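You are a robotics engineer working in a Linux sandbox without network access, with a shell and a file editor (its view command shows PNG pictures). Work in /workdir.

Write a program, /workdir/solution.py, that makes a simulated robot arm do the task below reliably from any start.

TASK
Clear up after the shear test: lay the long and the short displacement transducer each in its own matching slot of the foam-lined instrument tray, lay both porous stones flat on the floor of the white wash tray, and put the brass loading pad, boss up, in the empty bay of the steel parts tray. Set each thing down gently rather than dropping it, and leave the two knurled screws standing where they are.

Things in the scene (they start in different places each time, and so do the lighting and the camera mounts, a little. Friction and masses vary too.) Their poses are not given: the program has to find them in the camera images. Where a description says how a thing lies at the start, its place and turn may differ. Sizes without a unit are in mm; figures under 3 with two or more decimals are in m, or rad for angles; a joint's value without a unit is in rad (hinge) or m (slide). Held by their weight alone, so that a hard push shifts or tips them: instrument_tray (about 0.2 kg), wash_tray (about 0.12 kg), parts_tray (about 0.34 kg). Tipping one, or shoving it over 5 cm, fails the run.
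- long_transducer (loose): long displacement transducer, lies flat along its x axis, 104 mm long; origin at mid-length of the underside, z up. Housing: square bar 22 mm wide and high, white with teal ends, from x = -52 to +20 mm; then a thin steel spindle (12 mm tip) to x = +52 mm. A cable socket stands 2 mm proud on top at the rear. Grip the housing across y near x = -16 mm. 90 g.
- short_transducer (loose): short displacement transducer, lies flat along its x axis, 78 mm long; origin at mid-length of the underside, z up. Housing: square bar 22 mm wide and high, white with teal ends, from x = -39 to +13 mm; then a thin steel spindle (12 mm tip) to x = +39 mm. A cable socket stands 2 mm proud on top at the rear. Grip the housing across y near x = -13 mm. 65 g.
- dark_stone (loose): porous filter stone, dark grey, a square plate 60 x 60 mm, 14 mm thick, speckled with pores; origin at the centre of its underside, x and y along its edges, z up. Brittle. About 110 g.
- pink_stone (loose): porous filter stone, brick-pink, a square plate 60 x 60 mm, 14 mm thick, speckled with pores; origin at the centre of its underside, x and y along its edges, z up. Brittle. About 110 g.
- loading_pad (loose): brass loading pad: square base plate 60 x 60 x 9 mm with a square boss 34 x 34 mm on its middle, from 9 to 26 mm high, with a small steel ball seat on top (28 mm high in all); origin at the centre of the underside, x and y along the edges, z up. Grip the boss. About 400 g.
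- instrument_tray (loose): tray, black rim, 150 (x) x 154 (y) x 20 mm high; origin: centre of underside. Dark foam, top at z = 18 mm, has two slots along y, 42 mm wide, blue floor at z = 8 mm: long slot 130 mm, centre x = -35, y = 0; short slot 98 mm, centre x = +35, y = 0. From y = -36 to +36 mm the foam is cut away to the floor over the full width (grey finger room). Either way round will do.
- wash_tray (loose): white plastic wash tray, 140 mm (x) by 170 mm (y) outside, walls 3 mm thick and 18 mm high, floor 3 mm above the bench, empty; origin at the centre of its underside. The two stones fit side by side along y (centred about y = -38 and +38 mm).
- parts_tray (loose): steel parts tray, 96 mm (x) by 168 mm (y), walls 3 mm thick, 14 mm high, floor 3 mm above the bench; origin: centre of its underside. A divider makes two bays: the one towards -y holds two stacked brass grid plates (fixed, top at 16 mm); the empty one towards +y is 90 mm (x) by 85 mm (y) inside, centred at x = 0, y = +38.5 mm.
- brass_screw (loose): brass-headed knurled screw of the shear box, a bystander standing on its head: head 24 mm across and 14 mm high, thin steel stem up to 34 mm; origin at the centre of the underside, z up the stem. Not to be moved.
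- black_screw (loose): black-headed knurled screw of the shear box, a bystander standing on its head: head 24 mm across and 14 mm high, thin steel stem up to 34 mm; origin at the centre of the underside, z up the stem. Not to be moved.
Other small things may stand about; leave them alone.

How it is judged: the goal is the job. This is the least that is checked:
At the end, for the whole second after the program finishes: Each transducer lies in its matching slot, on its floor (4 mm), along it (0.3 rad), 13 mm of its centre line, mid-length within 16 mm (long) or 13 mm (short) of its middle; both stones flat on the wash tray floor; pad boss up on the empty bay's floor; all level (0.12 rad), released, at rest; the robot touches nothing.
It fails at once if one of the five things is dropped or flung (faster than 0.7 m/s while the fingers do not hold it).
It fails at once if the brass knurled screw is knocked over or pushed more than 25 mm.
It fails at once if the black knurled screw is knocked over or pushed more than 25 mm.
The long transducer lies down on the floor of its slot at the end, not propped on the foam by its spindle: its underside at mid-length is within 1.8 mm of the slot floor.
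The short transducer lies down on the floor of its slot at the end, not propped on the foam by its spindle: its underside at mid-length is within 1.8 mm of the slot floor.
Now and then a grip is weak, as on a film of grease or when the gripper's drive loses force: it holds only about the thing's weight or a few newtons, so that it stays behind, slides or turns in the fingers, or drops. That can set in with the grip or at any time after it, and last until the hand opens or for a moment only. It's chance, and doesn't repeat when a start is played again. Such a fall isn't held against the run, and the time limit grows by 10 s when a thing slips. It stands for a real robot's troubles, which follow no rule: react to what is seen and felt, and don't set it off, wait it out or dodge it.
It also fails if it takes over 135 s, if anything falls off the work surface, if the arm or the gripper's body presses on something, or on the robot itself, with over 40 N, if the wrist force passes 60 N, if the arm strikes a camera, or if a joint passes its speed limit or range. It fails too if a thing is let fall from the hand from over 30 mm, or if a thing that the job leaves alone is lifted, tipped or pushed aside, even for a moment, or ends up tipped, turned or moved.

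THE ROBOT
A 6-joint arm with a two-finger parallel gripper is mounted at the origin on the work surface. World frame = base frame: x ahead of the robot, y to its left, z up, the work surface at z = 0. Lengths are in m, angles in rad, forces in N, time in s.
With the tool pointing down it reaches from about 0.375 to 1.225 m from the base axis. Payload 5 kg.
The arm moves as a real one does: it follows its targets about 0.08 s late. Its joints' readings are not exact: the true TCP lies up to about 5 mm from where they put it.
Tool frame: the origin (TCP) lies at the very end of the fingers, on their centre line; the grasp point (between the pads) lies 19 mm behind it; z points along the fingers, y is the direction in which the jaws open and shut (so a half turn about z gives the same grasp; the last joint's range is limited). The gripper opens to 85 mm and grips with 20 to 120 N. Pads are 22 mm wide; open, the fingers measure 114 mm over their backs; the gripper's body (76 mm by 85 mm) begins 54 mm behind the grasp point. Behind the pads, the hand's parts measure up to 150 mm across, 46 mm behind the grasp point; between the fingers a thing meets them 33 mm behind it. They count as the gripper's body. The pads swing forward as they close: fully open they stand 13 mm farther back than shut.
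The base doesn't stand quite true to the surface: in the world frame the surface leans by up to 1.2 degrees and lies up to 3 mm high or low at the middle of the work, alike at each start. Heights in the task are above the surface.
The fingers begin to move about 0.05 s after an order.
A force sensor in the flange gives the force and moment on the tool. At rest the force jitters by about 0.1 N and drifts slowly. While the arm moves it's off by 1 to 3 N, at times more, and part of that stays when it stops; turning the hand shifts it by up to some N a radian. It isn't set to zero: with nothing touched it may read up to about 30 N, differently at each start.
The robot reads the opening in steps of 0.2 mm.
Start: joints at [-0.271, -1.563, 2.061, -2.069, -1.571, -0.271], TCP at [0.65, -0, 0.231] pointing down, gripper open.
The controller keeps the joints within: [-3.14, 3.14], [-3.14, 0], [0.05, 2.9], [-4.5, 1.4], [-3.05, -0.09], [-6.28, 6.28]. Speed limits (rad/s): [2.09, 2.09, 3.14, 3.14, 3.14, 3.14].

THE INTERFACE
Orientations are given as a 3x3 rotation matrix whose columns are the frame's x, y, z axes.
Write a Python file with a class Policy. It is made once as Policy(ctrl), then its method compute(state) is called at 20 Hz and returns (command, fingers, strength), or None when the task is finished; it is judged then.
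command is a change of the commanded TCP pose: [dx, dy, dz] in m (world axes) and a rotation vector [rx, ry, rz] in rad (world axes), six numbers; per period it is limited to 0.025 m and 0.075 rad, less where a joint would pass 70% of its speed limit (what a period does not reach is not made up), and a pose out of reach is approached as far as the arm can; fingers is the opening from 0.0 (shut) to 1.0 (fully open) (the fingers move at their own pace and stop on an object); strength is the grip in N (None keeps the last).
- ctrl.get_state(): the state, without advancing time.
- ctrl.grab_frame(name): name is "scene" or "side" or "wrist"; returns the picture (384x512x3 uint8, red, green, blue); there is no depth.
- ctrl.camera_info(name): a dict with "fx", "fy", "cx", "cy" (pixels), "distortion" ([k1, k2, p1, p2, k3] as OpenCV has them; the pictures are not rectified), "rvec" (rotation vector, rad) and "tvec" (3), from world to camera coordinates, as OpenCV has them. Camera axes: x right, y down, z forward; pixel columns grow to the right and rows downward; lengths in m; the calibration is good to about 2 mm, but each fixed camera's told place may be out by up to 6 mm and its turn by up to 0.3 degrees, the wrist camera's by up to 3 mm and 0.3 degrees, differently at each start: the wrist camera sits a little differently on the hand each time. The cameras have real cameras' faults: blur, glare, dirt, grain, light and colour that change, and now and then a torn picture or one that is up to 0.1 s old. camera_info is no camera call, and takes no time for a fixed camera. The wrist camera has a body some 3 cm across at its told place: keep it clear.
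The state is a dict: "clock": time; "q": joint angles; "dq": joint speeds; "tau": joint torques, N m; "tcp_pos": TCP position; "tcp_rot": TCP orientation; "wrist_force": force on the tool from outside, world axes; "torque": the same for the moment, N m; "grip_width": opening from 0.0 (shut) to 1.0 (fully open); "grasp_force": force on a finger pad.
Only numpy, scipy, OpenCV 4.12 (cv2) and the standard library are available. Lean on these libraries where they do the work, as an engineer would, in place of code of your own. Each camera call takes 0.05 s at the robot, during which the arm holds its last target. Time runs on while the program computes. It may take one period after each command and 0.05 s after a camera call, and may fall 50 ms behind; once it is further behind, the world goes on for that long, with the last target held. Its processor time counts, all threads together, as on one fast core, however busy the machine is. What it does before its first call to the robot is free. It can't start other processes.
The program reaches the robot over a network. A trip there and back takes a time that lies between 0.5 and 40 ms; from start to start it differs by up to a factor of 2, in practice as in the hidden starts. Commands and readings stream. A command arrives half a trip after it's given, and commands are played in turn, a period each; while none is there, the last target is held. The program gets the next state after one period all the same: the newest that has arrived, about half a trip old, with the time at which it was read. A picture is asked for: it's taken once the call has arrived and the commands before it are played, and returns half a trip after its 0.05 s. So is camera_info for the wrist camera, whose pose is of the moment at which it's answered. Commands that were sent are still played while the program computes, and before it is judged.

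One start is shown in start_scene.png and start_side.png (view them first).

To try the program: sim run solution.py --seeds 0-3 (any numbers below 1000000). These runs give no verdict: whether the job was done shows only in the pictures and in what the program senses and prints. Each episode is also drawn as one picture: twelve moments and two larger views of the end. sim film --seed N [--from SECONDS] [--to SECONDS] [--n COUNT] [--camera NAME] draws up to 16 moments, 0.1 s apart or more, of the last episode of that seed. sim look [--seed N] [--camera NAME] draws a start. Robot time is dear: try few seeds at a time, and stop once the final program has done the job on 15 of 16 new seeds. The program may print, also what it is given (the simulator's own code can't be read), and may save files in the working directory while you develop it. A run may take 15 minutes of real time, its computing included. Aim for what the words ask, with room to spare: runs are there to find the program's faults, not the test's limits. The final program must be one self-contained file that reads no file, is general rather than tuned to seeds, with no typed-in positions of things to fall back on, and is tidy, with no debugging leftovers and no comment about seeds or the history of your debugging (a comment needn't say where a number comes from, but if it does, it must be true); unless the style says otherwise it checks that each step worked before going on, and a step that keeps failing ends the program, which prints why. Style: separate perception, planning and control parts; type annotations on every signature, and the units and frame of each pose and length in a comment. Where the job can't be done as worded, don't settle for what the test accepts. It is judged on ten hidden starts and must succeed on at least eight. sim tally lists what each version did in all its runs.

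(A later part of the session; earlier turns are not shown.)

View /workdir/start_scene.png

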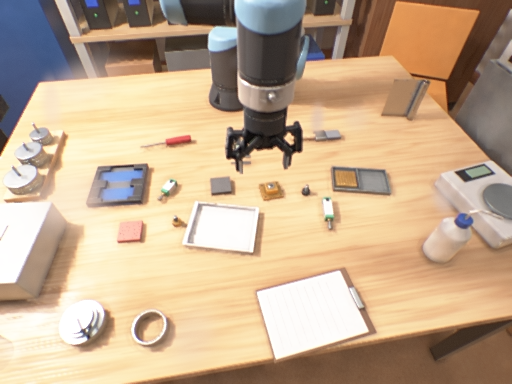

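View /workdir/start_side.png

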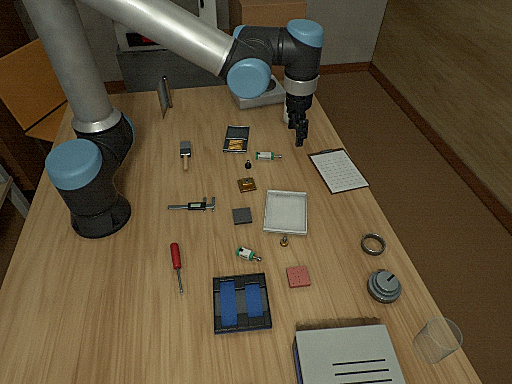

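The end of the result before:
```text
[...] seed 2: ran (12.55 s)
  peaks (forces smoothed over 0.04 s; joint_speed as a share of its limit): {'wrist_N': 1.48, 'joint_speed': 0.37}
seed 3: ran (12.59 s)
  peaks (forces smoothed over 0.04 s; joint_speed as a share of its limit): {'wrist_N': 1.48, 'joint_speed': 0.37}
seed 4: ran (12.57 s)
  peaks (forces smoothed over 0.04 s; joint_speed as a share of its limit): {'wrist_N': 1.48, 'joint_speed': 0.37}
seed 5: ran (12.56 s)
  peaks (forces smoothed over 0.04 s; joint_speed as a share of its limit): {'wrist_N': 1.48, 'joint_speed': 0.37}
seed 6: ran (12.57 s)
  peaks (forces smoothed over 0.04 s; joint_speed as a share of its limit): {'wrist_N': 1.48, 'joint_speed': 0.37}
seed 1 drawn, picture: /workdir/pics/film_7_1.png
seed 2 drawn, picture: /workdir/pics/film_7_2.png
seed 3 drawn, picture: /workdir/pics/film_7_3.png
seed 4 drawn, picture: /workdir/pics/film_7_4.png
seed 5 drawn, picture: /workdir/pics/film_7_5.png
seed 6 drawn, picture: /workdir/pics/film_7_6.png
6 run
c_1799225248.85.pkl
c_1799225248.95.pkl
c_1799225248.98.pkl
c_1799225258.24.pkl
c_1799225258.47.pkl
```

```bash
cd /workdir; cat > dev/v1.py <<'E'
import pickle,glob,cv2,numpy as np
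np.set_printoptions(precision=4,suppress=True)
rows=[]
for k,f in enumerate(sorted(glob.glob('data/c_*.pkl'))):
    rec,log=pickle.load(open(f,'rb'))
    w=[r for r in rec if r[0]=='wrist']
    for n,im,ci,st in w[:5 if k==0 else 1]:
        R=cv2.Rodrigues(ci['rvec'])[0];C=-R.T@ci['tvec']
        print(k,st['tcp_pos'],st['tcp_rot'].T@(C-st['tcp_pos']),cv2.Rodrigues(st['tcp_rot'].T@R.T)[0].ravel(),ci['fx'],st['wrist_force'])
    cv2.imwrite(f'dev/w{k}.png',np.vstack([np.hstack([r[1] for r in w[i:i+4]]) for i in (0,4)])[...,::-1])
E
python3 dev/v1.py
```

View /workdir/dev/w0.png

View /workdir/dev/w3.png

```text
0 [ 0.65   -0.      0.2313] [ 0.0755  0.0044 -0.1419] [-0.2358 -0.2346  1.5596] 313.088 [ 7.5913 -0.2774  0.8307]
0 [ 0.58 -0.27  0.3 ] [ 0.0755  0.0043 -0.1419] [-0.2358 -0.2347  1.5595] 313.088 [ 6.9949 -0.1948  0.3251]
0 [0.58 0.   0.3 ] [ 0.0755  0.0044 -0.1419] [-0.2358 -0.2346  1.5596] 313.088 [ 7.6009 -0.6352  0.3477]
0 [0.58 0.27 0.3 ] [ 0.0755  0.0043 -0.1419] [-0.2358 -0.2347  1.5595] 313.088 [ 6.9723 -0.115   0.3847]
0 [0.52 0.3  0.12] [ 0.0754  0.0043 -0.1419] [-0.2358 -0.2347  1.5595] 313.088 [ 7.6565 -0.0758  0.838 ]
1 [ 0.65   -0.      0.2314] [ 0.0755  0.0044 -0.1419] [-0.2358 -0.2347  1.5595] 313.088 [ -0.6427  -5.9751 -22.6979]
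2 [ 0.65   -0.      0.2314] [ 0.0755  0.0044 -0.1419] [-0.2358 -0.2347  1.5595] 313.088 [-18.5252  -1.5077  -5.7788]
3 [0.65   0.     0.2313] [ 0.0755  0.0044 -0.1419] [-0.2358 -0.2347  1.5596] 313.088 [  3.6028 -18.7563  -3.6874]
4 [ 0.65   -0.      0.2313] [ 0.0755  0.0044 -0.1419] [-0.2358 -0.2347  1.5595] 313.088 [-8.2269 20.9654  2.4119]
```

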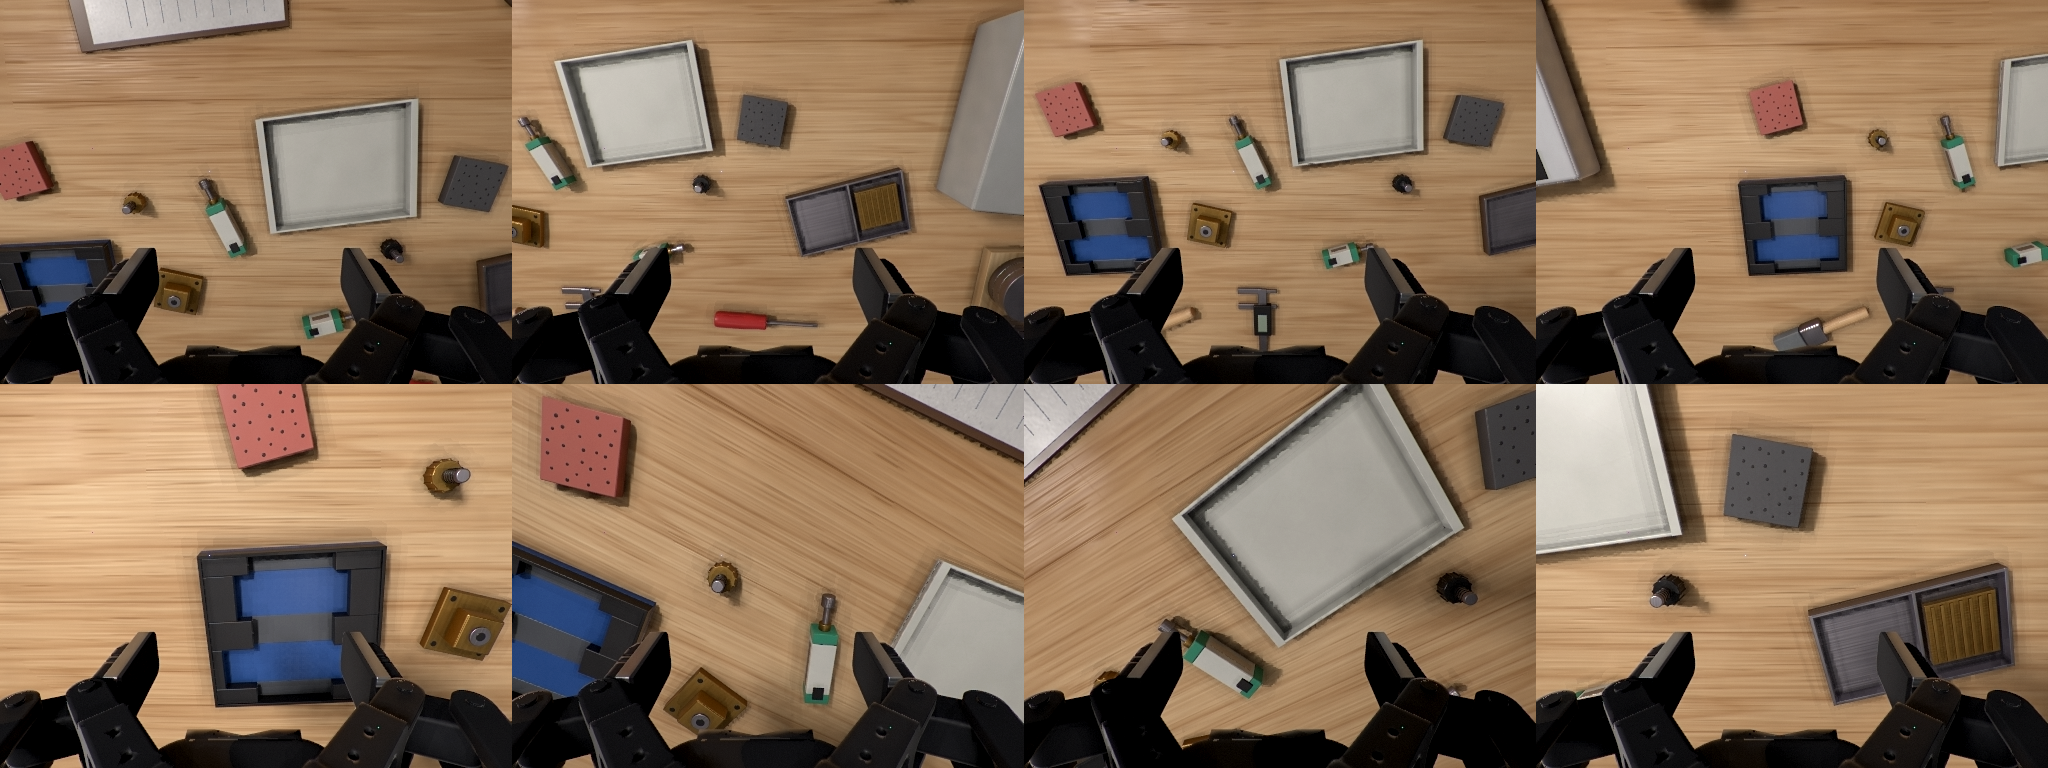

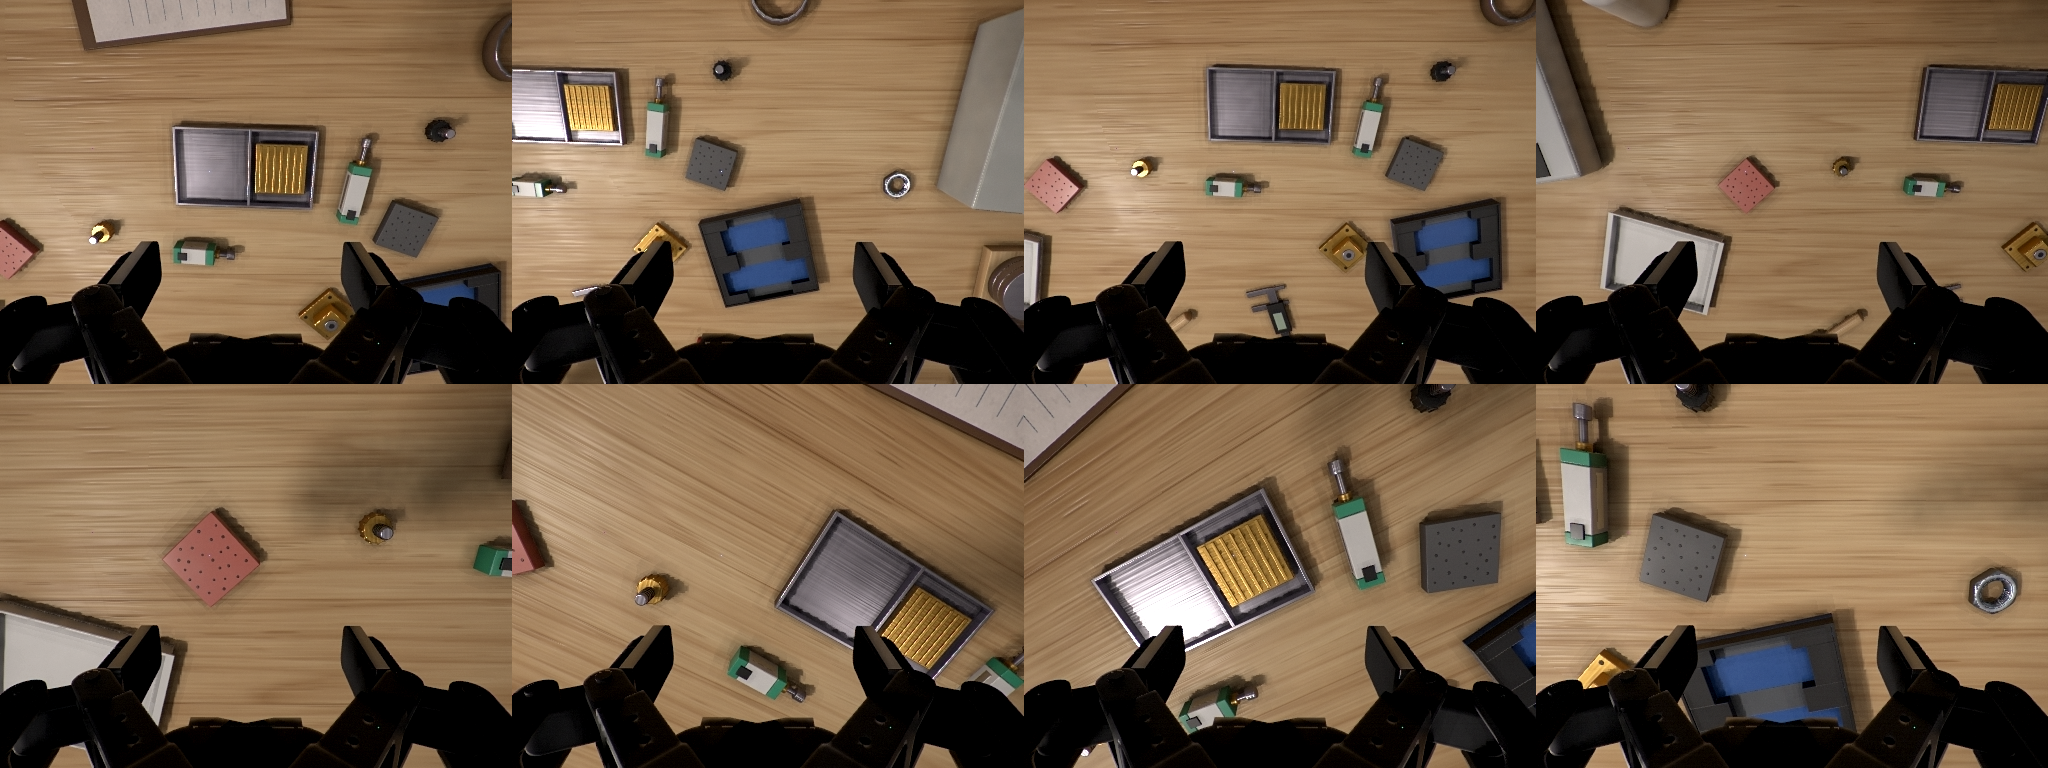

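```bash
cd /workdir; python3 -c "
import cv2,numpy as np
a=[cv2.imread(f'dev/w{k}.png') for k in range(5)]
cv2.imwrite('dev/m.png',np.vstack([a[1],a[2],a[4]]))
c=[a[0][384:768,0:512][120:340,180:512],a[3][384:768,1024:1536][60:280,50:382],a[3][384:768,1536:][0:220,0:332],a[0][384:768,512:1024][164:384,50:382]]
c=[cv2.resize(x,None,fx=3,fy=3,interpolation=cv2.INTER_CUBIC) for x in c]
cv2.imwrite('dev/z.png',np.vstack([np.hstack(c[:2]),np.hstack(c[2:])]))"
```

View /workdir/dev/m.png

View /workdir/dev/z.png

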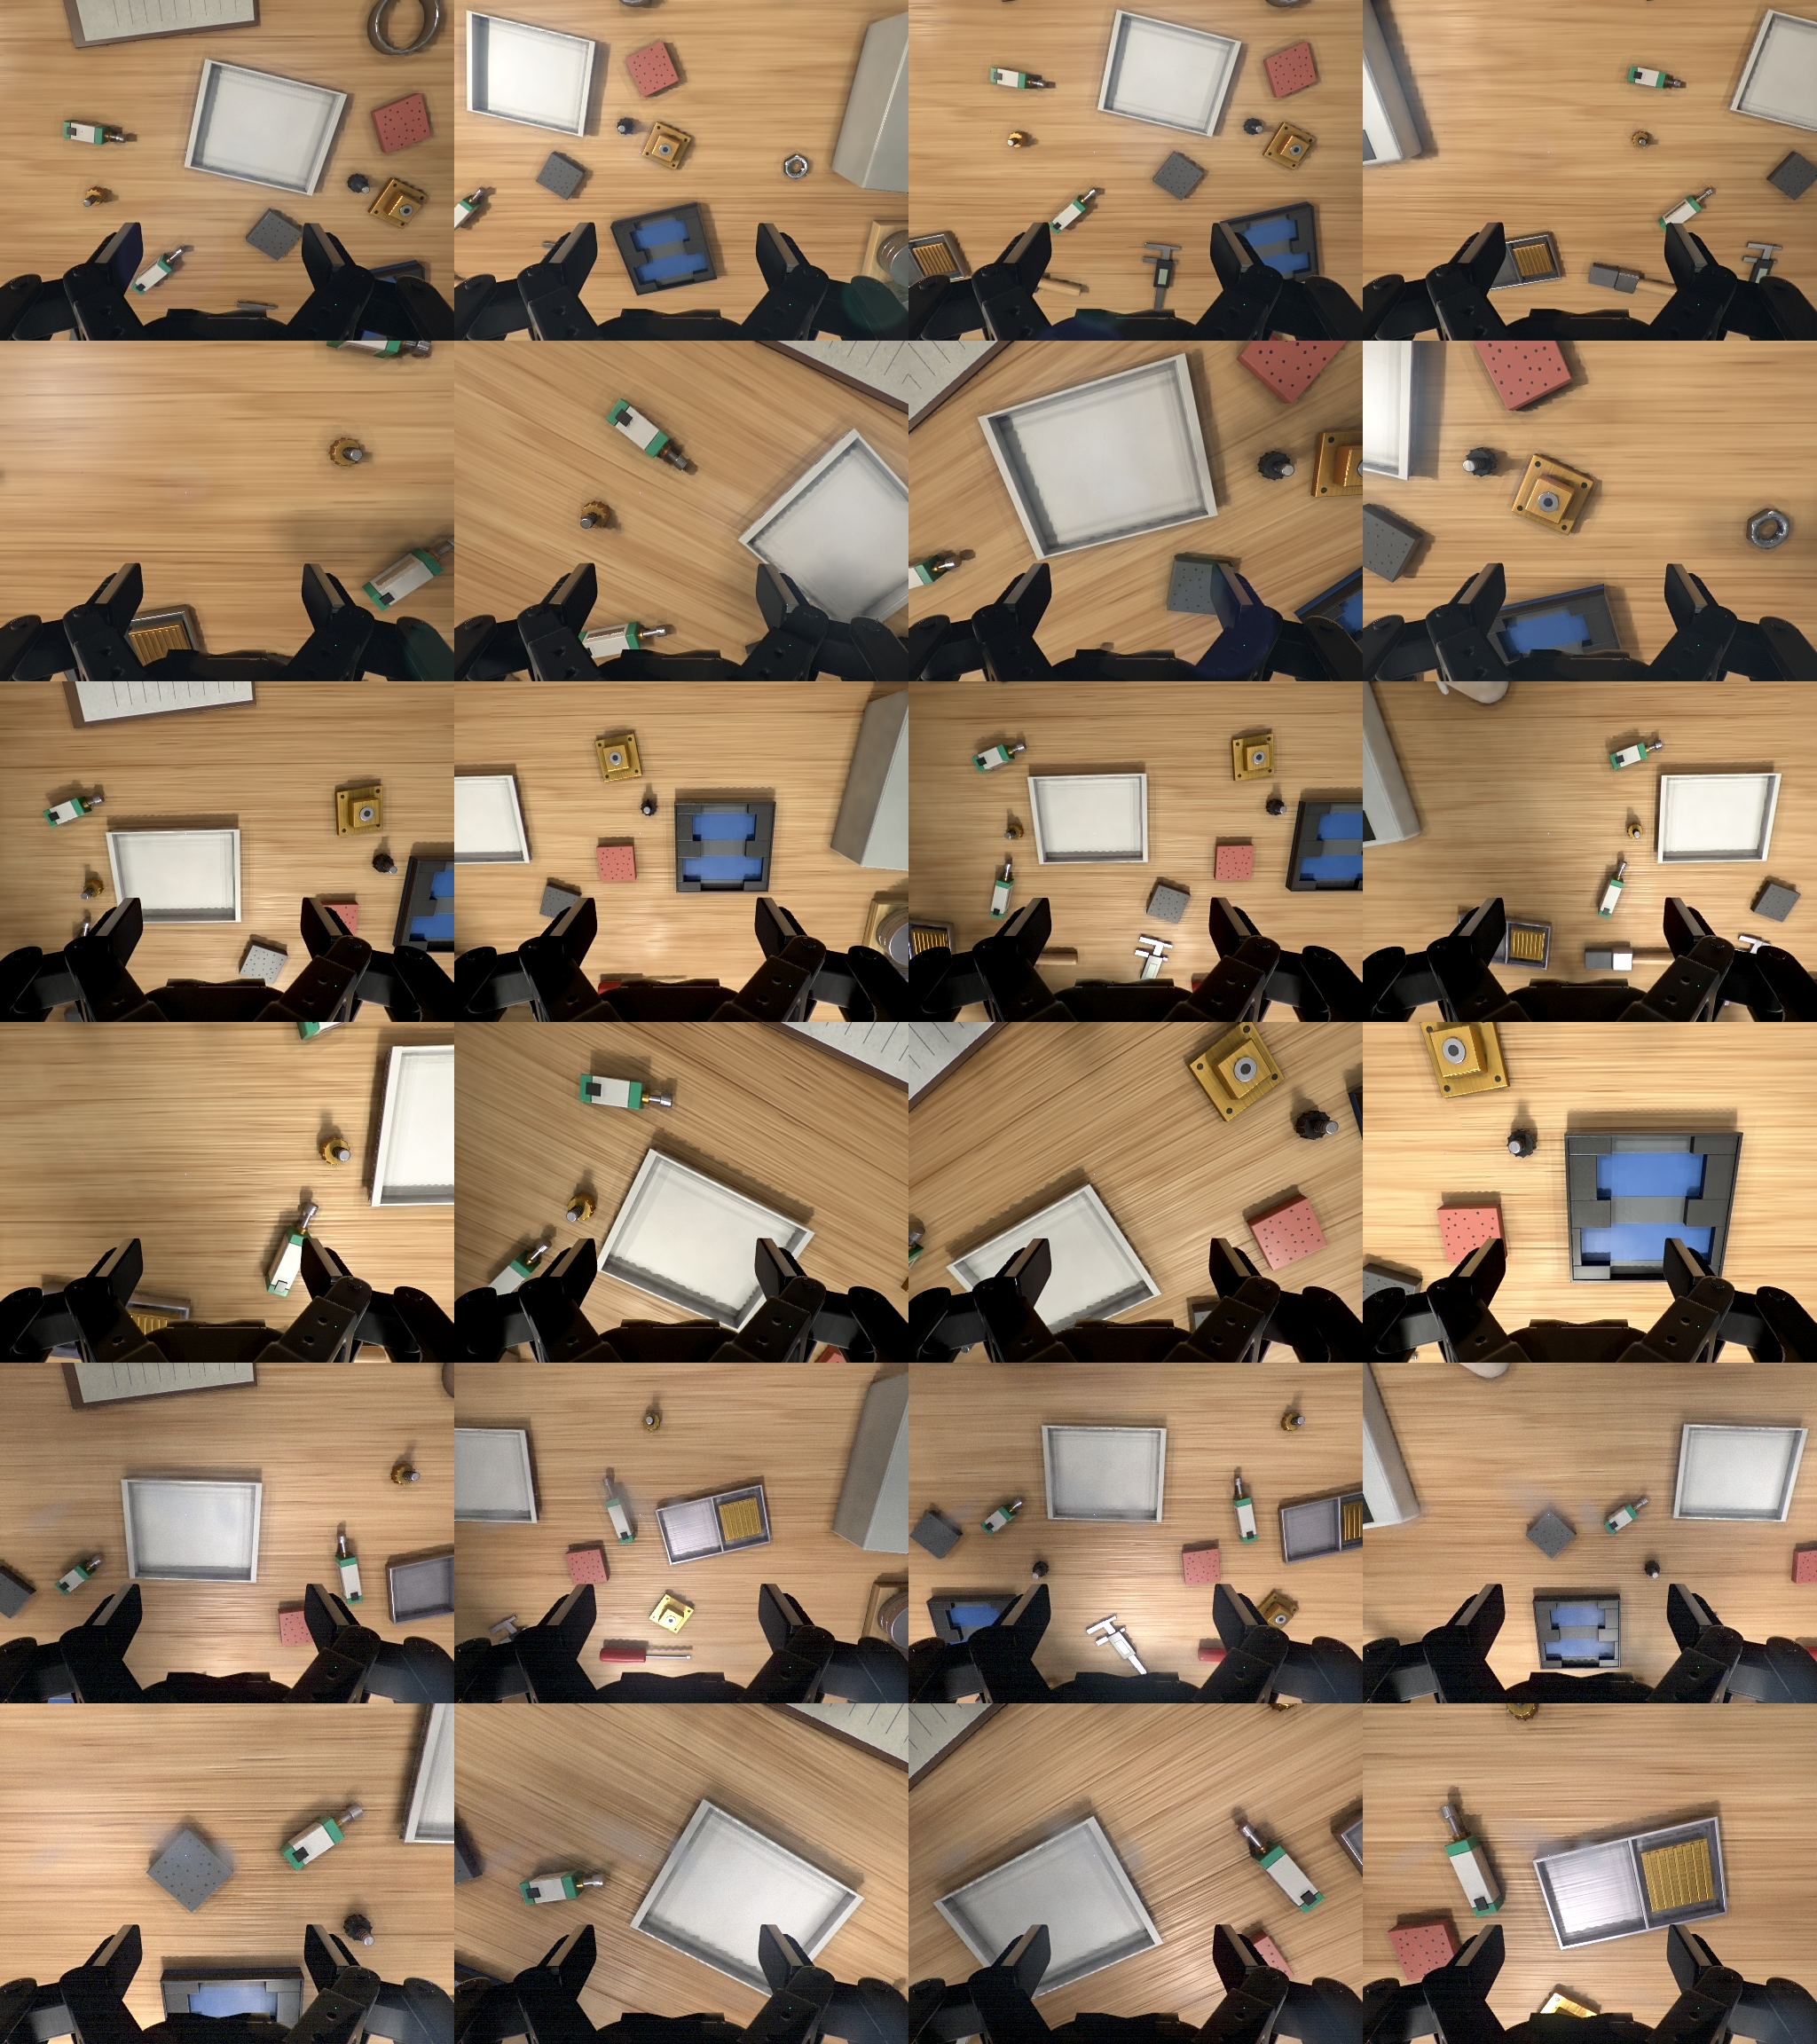

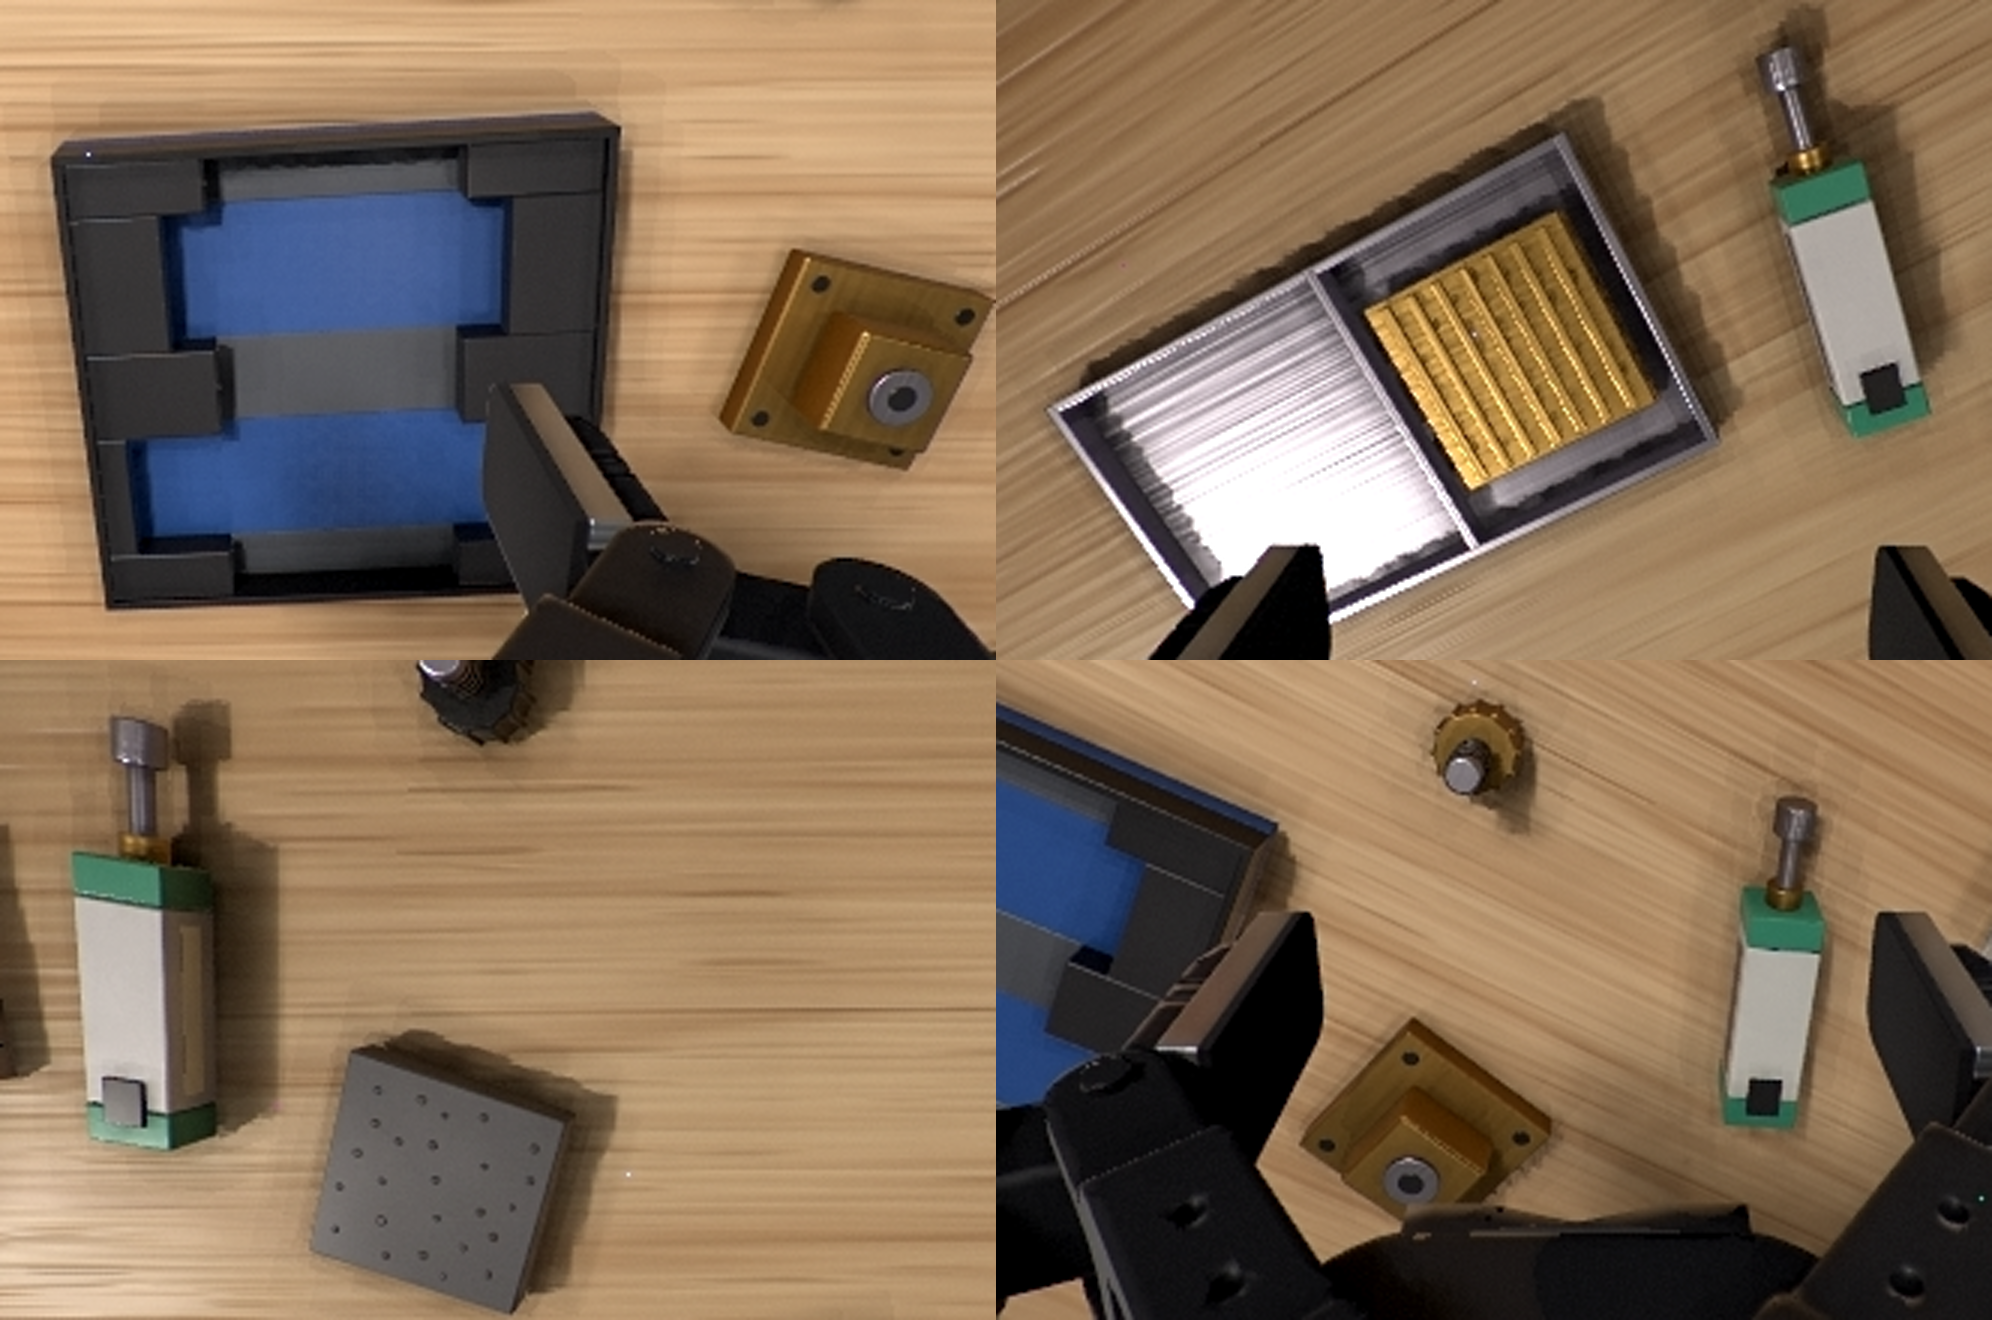

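```bash
cd /workdir; cat > dev/v2.py <<'E'
import pickle,glob,cv2,numpy as np
np.set_printoptions(precision=4,suppress=True,linewidth=200)
out=[]
for k,f in enumerate(sorted(glob.glob('data/c_*.pkl'))):
    rec,log=pickle.load(open(f,'rb'))
    w=[r for r in rec if r[0]=='wrist']
    m=np.mean([r[1] for r in w],0).astype(np.uint8)
    n,im,ci,st=w[1]
    K=np.array([[ci['fx'],0,ci['cx']],[0,ci['fy'],ci['cy']],[0,0,1]])
    big=cv2.resize(m[225:384,90:410],None,fx=3,fy=3,interpolation=cv2.INTER_CUBIC)
    big=(255*(big/255.)**.6).astype(np.uint8)
    for s in(1,-1):
        P=np.array([[11,s*50,-40],[11,s*50,-13],[11,s*42.5,-13],[-11,s*42.5,-13],[-11,s*42.5,-50]])*1e-3
        uv=cv2.projectPoints(P@st['tcp_rot'].T+st['tcp_pos'],ci['rvec'],ci['tvec'],K,ci['distortion'])[0][:,0]
        cv2.polylines(big,[((uv-[90,225]+.5)*3).astype(np.int32)],False,(0,255,0),1)
    out.append(big)
    if k==0:
        for st,p in log[:70:2]: print(round(st['clock'],3),st['tcp_pos']-p,st['wrist_force'])
out.append(cv2.resize((255*(m/255.)**.6).astype(np.uint8),(960,477)))
cv2.imwrite('dev/m.png',np.vstack([np.hstack(out[i:i+2]) for i in(0,2,4)])[...,::-1])
E
python3 dev/v2.py
```

View /workdir/dev/m.png

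```text
0.0 [0. 0. 0.] [7.5021 0.0189 0.7965]
0.283 [ 0.0009  0.0038 -0.001 ] [7.7033 1.1418 0.2784]
0.383 [ 0.0027  0.0106 -0.0028] [ 8.0791  2.0761 -0.5856]
0.483 [ 0.0043  0.017  -0.0044] [8.247  0.1896 0.4716]
0.583 [ 0.0057  0.0221 -0.0057] [7.1017 2.3273 0.3938]
0.683 [ 0.0067  0.0257 -0.0066] [7.7598 1.1451 0.3071]
0.783 [ 0.0073  0.0275 -0.007 ] [ 6.876   0.5887 -1.0938]
0.883 [ 0.0073  0.0275 -0.007 ] [7.7268 1.1306 0.272 ]
0.983 [ 0.0069  0.0256 -0.0065] [ 7.7441 -0.1292  0.0435]
1.083 [ 0.0059  0.022  -0.0055] [ 7.3576 -1.5103 -0.9831]
1.183 [ 0.0045  0.0168 -0.0042] [ 7.2713 -1.8398  0.1611]
1.283 [ 0.0029  0.0105 -0.0026] [ 7.5528 -1.562   0.2308]
1.383 [ 0.001   0.0034 -0.0008] [ 7.1094 -1.8032  1.1134]
1.483 [0.0001 0.     0.    ] [ 7.6519 -0.5707  0.0065]
1.583 [-0.     -0.0001  0.    ] [ 7.0829 -0.1175  0.1474]
1.683 [-0. -0. -0.] [ 7.5711 -0.0911  0.0206]
1.858 [ 0.     -0.0038 -0.    ] [ 7.4018 -1.8836  0.2049]
1.958 [ 0.     -0.0107 -0.0001] [ 8.2276 -2.955  -0.1409]
2.058 [ 0.     -0.017  -0.0001] [ 6.7252 -1.2447  0.5548]
2.158 [ 0.     -0.0221 -0.0001] [ 6.8131 -1.6492  0.3183]
2.258 [ 0.0002 -0.0257 -0.    ] [ 8.7394 -1.0245 -0.2034]
2.358 [ 0.0002 -0.0276  0.    ] [ 7.9361 -0.3026 -0.3368]
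2.458 [ 0.0002 -0.0276  0.0001] [ 6.7298 -0.4729  1.6612]
2.558 [ 0.0002 -0.0256  0.0001] [6.7708 0.3085 0.7016]
2.658 [ 0.0001 -0.022   0.    ] [ 8.2567  0.5035 -1.0248]
2.758 [ 0.0001 -0.0168  0.    ] [7.5899 0.9256 1.1188]
2.858 [ 0.     -0.0106  0.    ] [7.6386 0.4816 0.2862]
2.958 [-0.     -0.0036  0.    ] [ 7.9101  0.8416 -0.005 ]
3.058 [-0.     -0.0001  0.    ] [7.32   0.0088 0.1353]
3.158 [-0.      0.0001  0.    ] [ 7.6121 -0.56   -0.0366]
3.258 [-0.  0.  0.] [ 7.5543 -0.6493  0.3384]
3.433 [ 0.     -0.0038  0.    ] [ 7.0258 -1.8227  0.4992]
3.533 [ 0.0001 -0.0106 -0.    ] [ 7.1323 -1.7453  0.3196]
3.633 [ 0.0001 -0.017   0.    ] [ 7.8899 -2.17   -0.2422]
3.733 [ 0.0001 -0.0221 -0.    ] [ 7.6061 -1.6331  1.2923]
```

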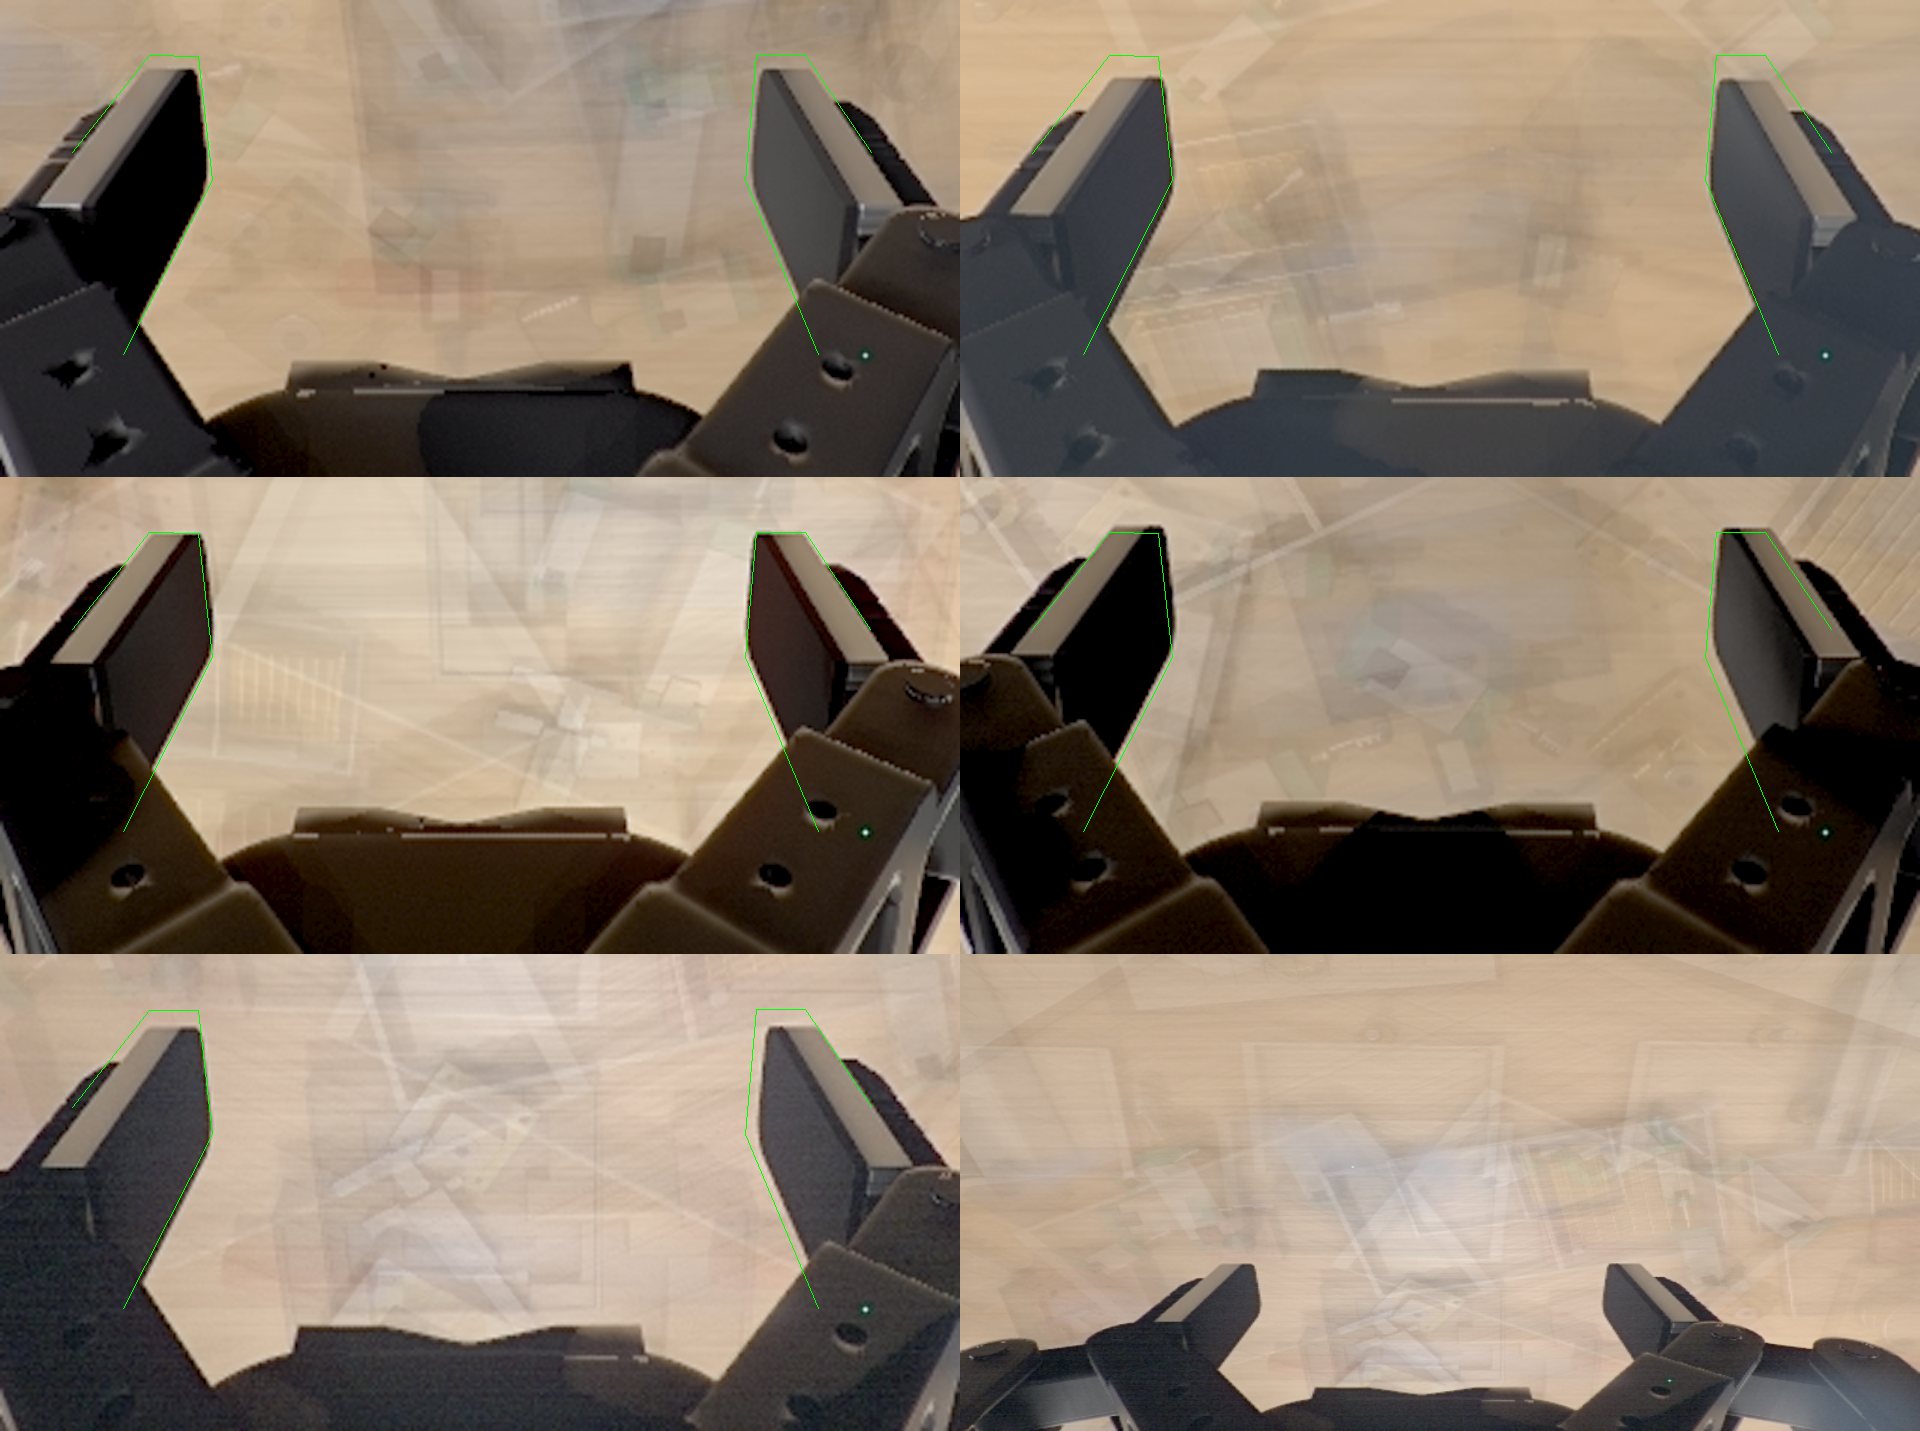

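```bash
cd /workdir; cat > dev/v3.py <<'E'
import pickle,glob,cv2,numpy as np
import matplotlib; matplotlib.use('Agg'); import matplotlib.pyplot as plt
fig,ax=plt.subplots(2,3,figsize=(19,12))
for k,f in enumerate(sorted(glob.glob('data/c_*.pkl'))):
    rec,log=pickle.load(open(f,'rb'))
    w=[r for r in rec if r[0]=='wrist']
    for r in w[:4]:
        im=cv2.GaussianBlur(r[1],(0,0),.8)[:240:2,::2].reshape(-1,3); l=np.log(im+10.)
        a=l[:,0]-l[:,1];b=l[:,2]-l[:,1]; print(k,np.median(a),np.median(b),np.median(l[:,1]))
        ax.flat[k].scatter(a-np.median(a),b-np.median(b),c=im/255,s=3)
    ax.flat[k].set_facecolor((.6,.8,.9));ax.flat[k].grid();ax.flat[k].set_xlim(-1.3,.7);ax.flat[k].set_ylim(-1.1,1.1)
plt.tight_layout();plt.savefig('dev/m.png')
E
python3 dev/v3.py
```

```text
Traceback (most recent call last):
  File "/workdir/dev/v3.py", line 2, in <module>
    import matplotlib; matplotlib.use('Agg'); import matplotlib.pyplot as plt
    ^^^^^^^^^^^^^^^^^
ModuleNotFoundError: No module named 'matplotlib'
```

```bash
cd /workdir; cat > dev/v3.py <<'E'
import pickle,glob,cv2,numpy as np
out=[]
for k,f in enumerate(sorted(glob.glob('data/c_*.pkl'))):
    rec,log=pickle.load(open(f,'rb'))
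    w=[r for r in rec if r[0]=='wrist']
    c=np.full((660,600,3),(190,220,240),np.uint8)
    for g in np.arange(-1.2,1.1,.2):
        cv2.line(c,(int((g+1.3)*300),0),(int((g+1.3)*300),660),(255,255,255) if abs(g)>.01 else (0,0,0));cv2.line(c,(0,int((1.1-g)*300)),(600,int((1.1-g)*300)),(255,255,255) if abs(g)>.01 else (0,0,0))
    for r in w[:4]:
        im=cv2.GaussianBlur(r[1],(0,0),.8)[:240].reshape(-1,3); l=np.log(im+10.)
        a=l[:,0]-l[:,1];b=l[:,2]-l[:,1]; print(k,np.round([np.median(a),np.median(b),np.median(l[:,1])],3))
        x=np.clip((a-np.median(a)+1.3)*300,0,598).astype(int);y=np.clip((1.1-b+np.median(b))*300,0,658).astype(int)
        for i in(0,1):
            for j in (0,1): c[y+i,x+j]=im
    out.append(c)
out.append(c*0)
cv2.imwrite('dev/m.png',np.vstack([np.hstack(out[:3]),np.hstack(out[3:])])[...,::-1])
E
python3 dev/v3.py
```

View /workdir/dev/m.png

```text
0 [ 0.223 -0.286  4.934]
0 [ 0.213 -0.281  4.949]
0 [ 0.216 -0.28   4.949]
0 [ 0.219 -0.288  4.997]
1 [ 0.216 -0.301  5.017]
1 [ 0.211 -0.299  5.118]
1 [ 0.219 -0.318  5.075]
1 [ 0.224 -0.329  5.081]
2 [ 0.219 -0.338  4.984]
2 [ 0.204 -0.316  5.094]
2 [ 0.213 -0.333  4.963]
2 [ 0.209 -0.328  5.017]
3 [ 0.216 -0.303  4.852]
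3 [ 0.203 -0.292  4.92 ]
3 [ 0.207 -0.295  4.875]
3 [ 0.209 -0.298  4.796]
4 [ 0.197 -0.244  5.017]
4 [ 0.204 -0.251  5.017]
4 [ 0.202 -0.249  4.977]
4 [ 0.199 -0.241  5.05 ]
```

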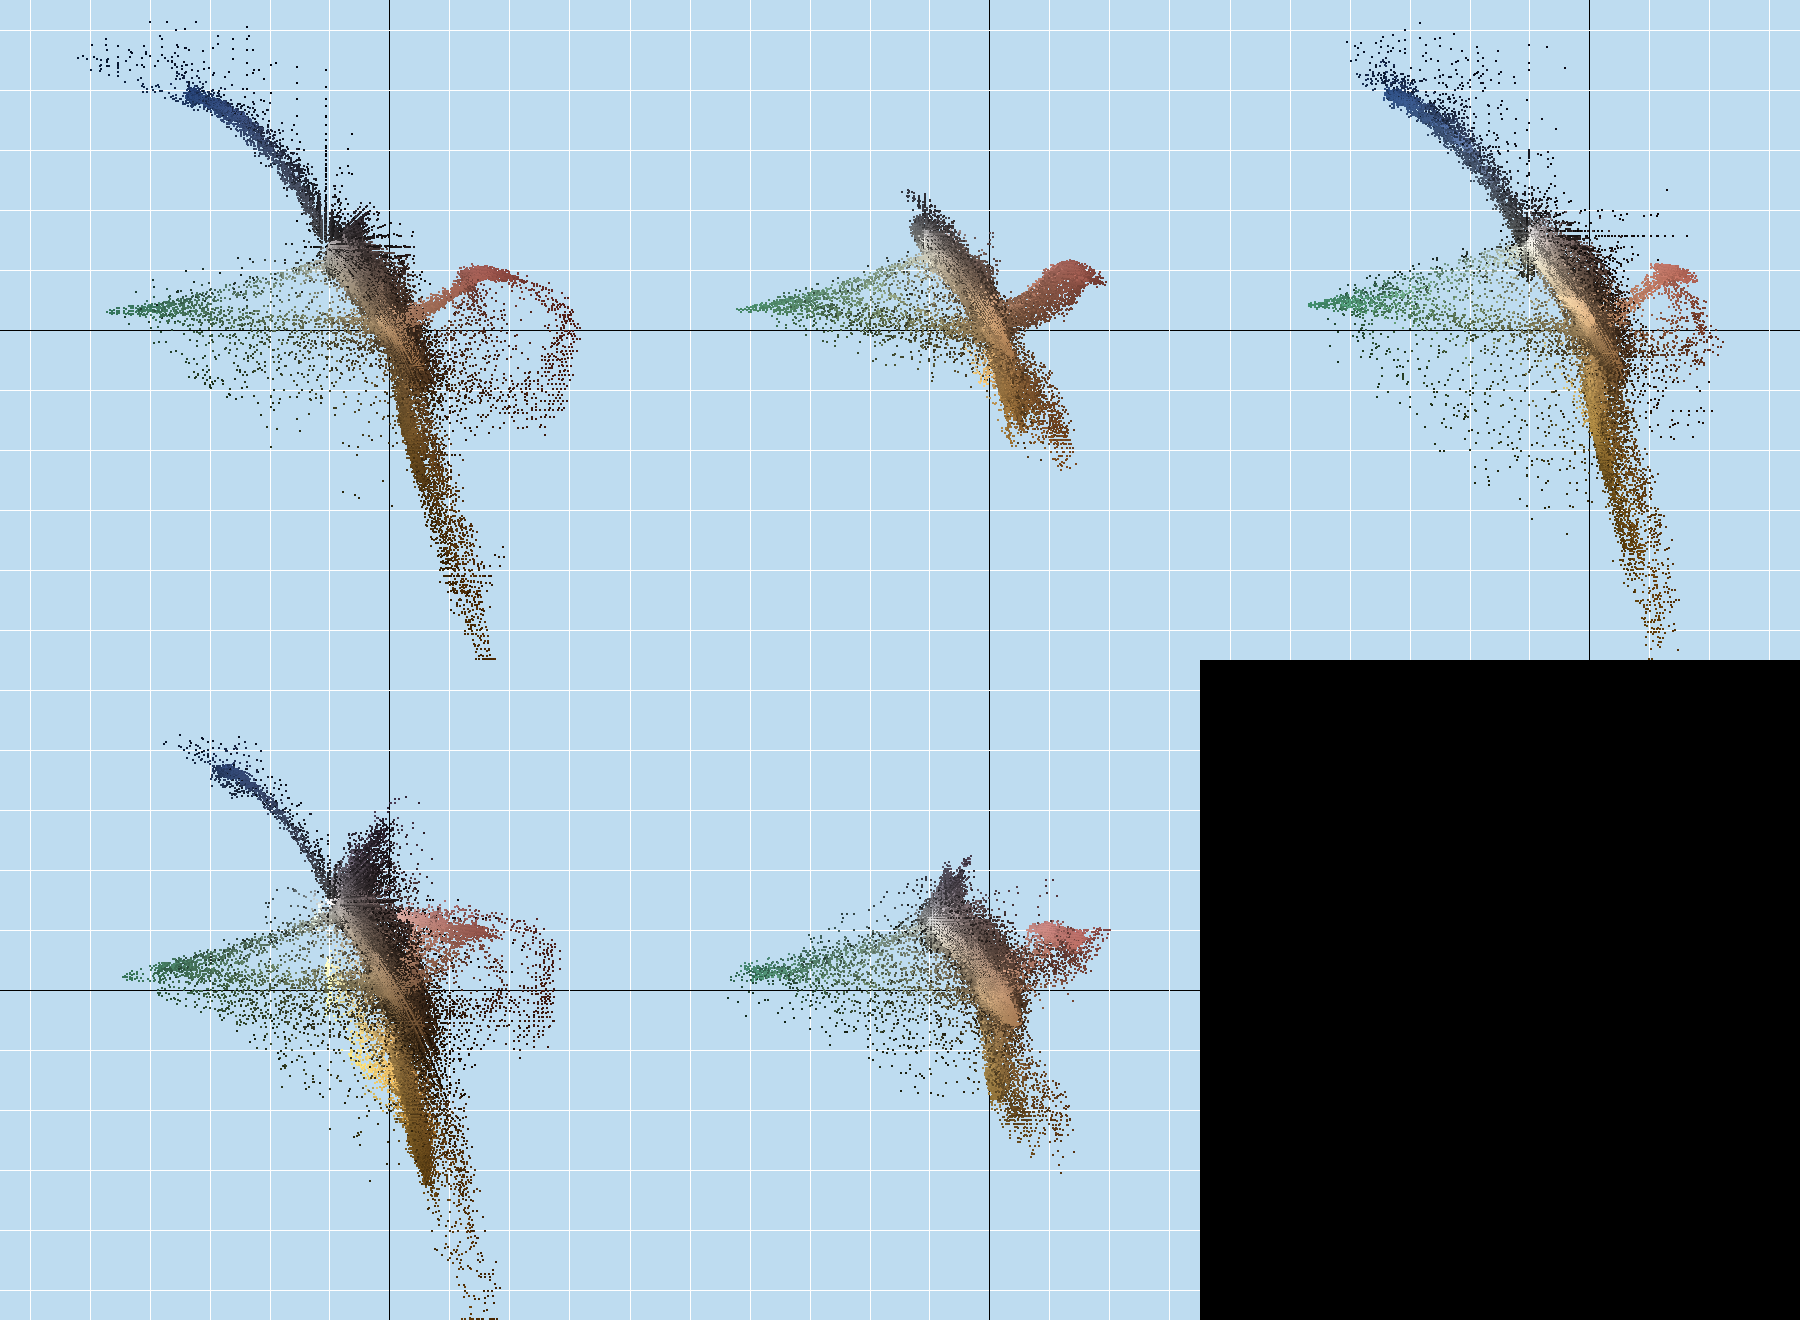

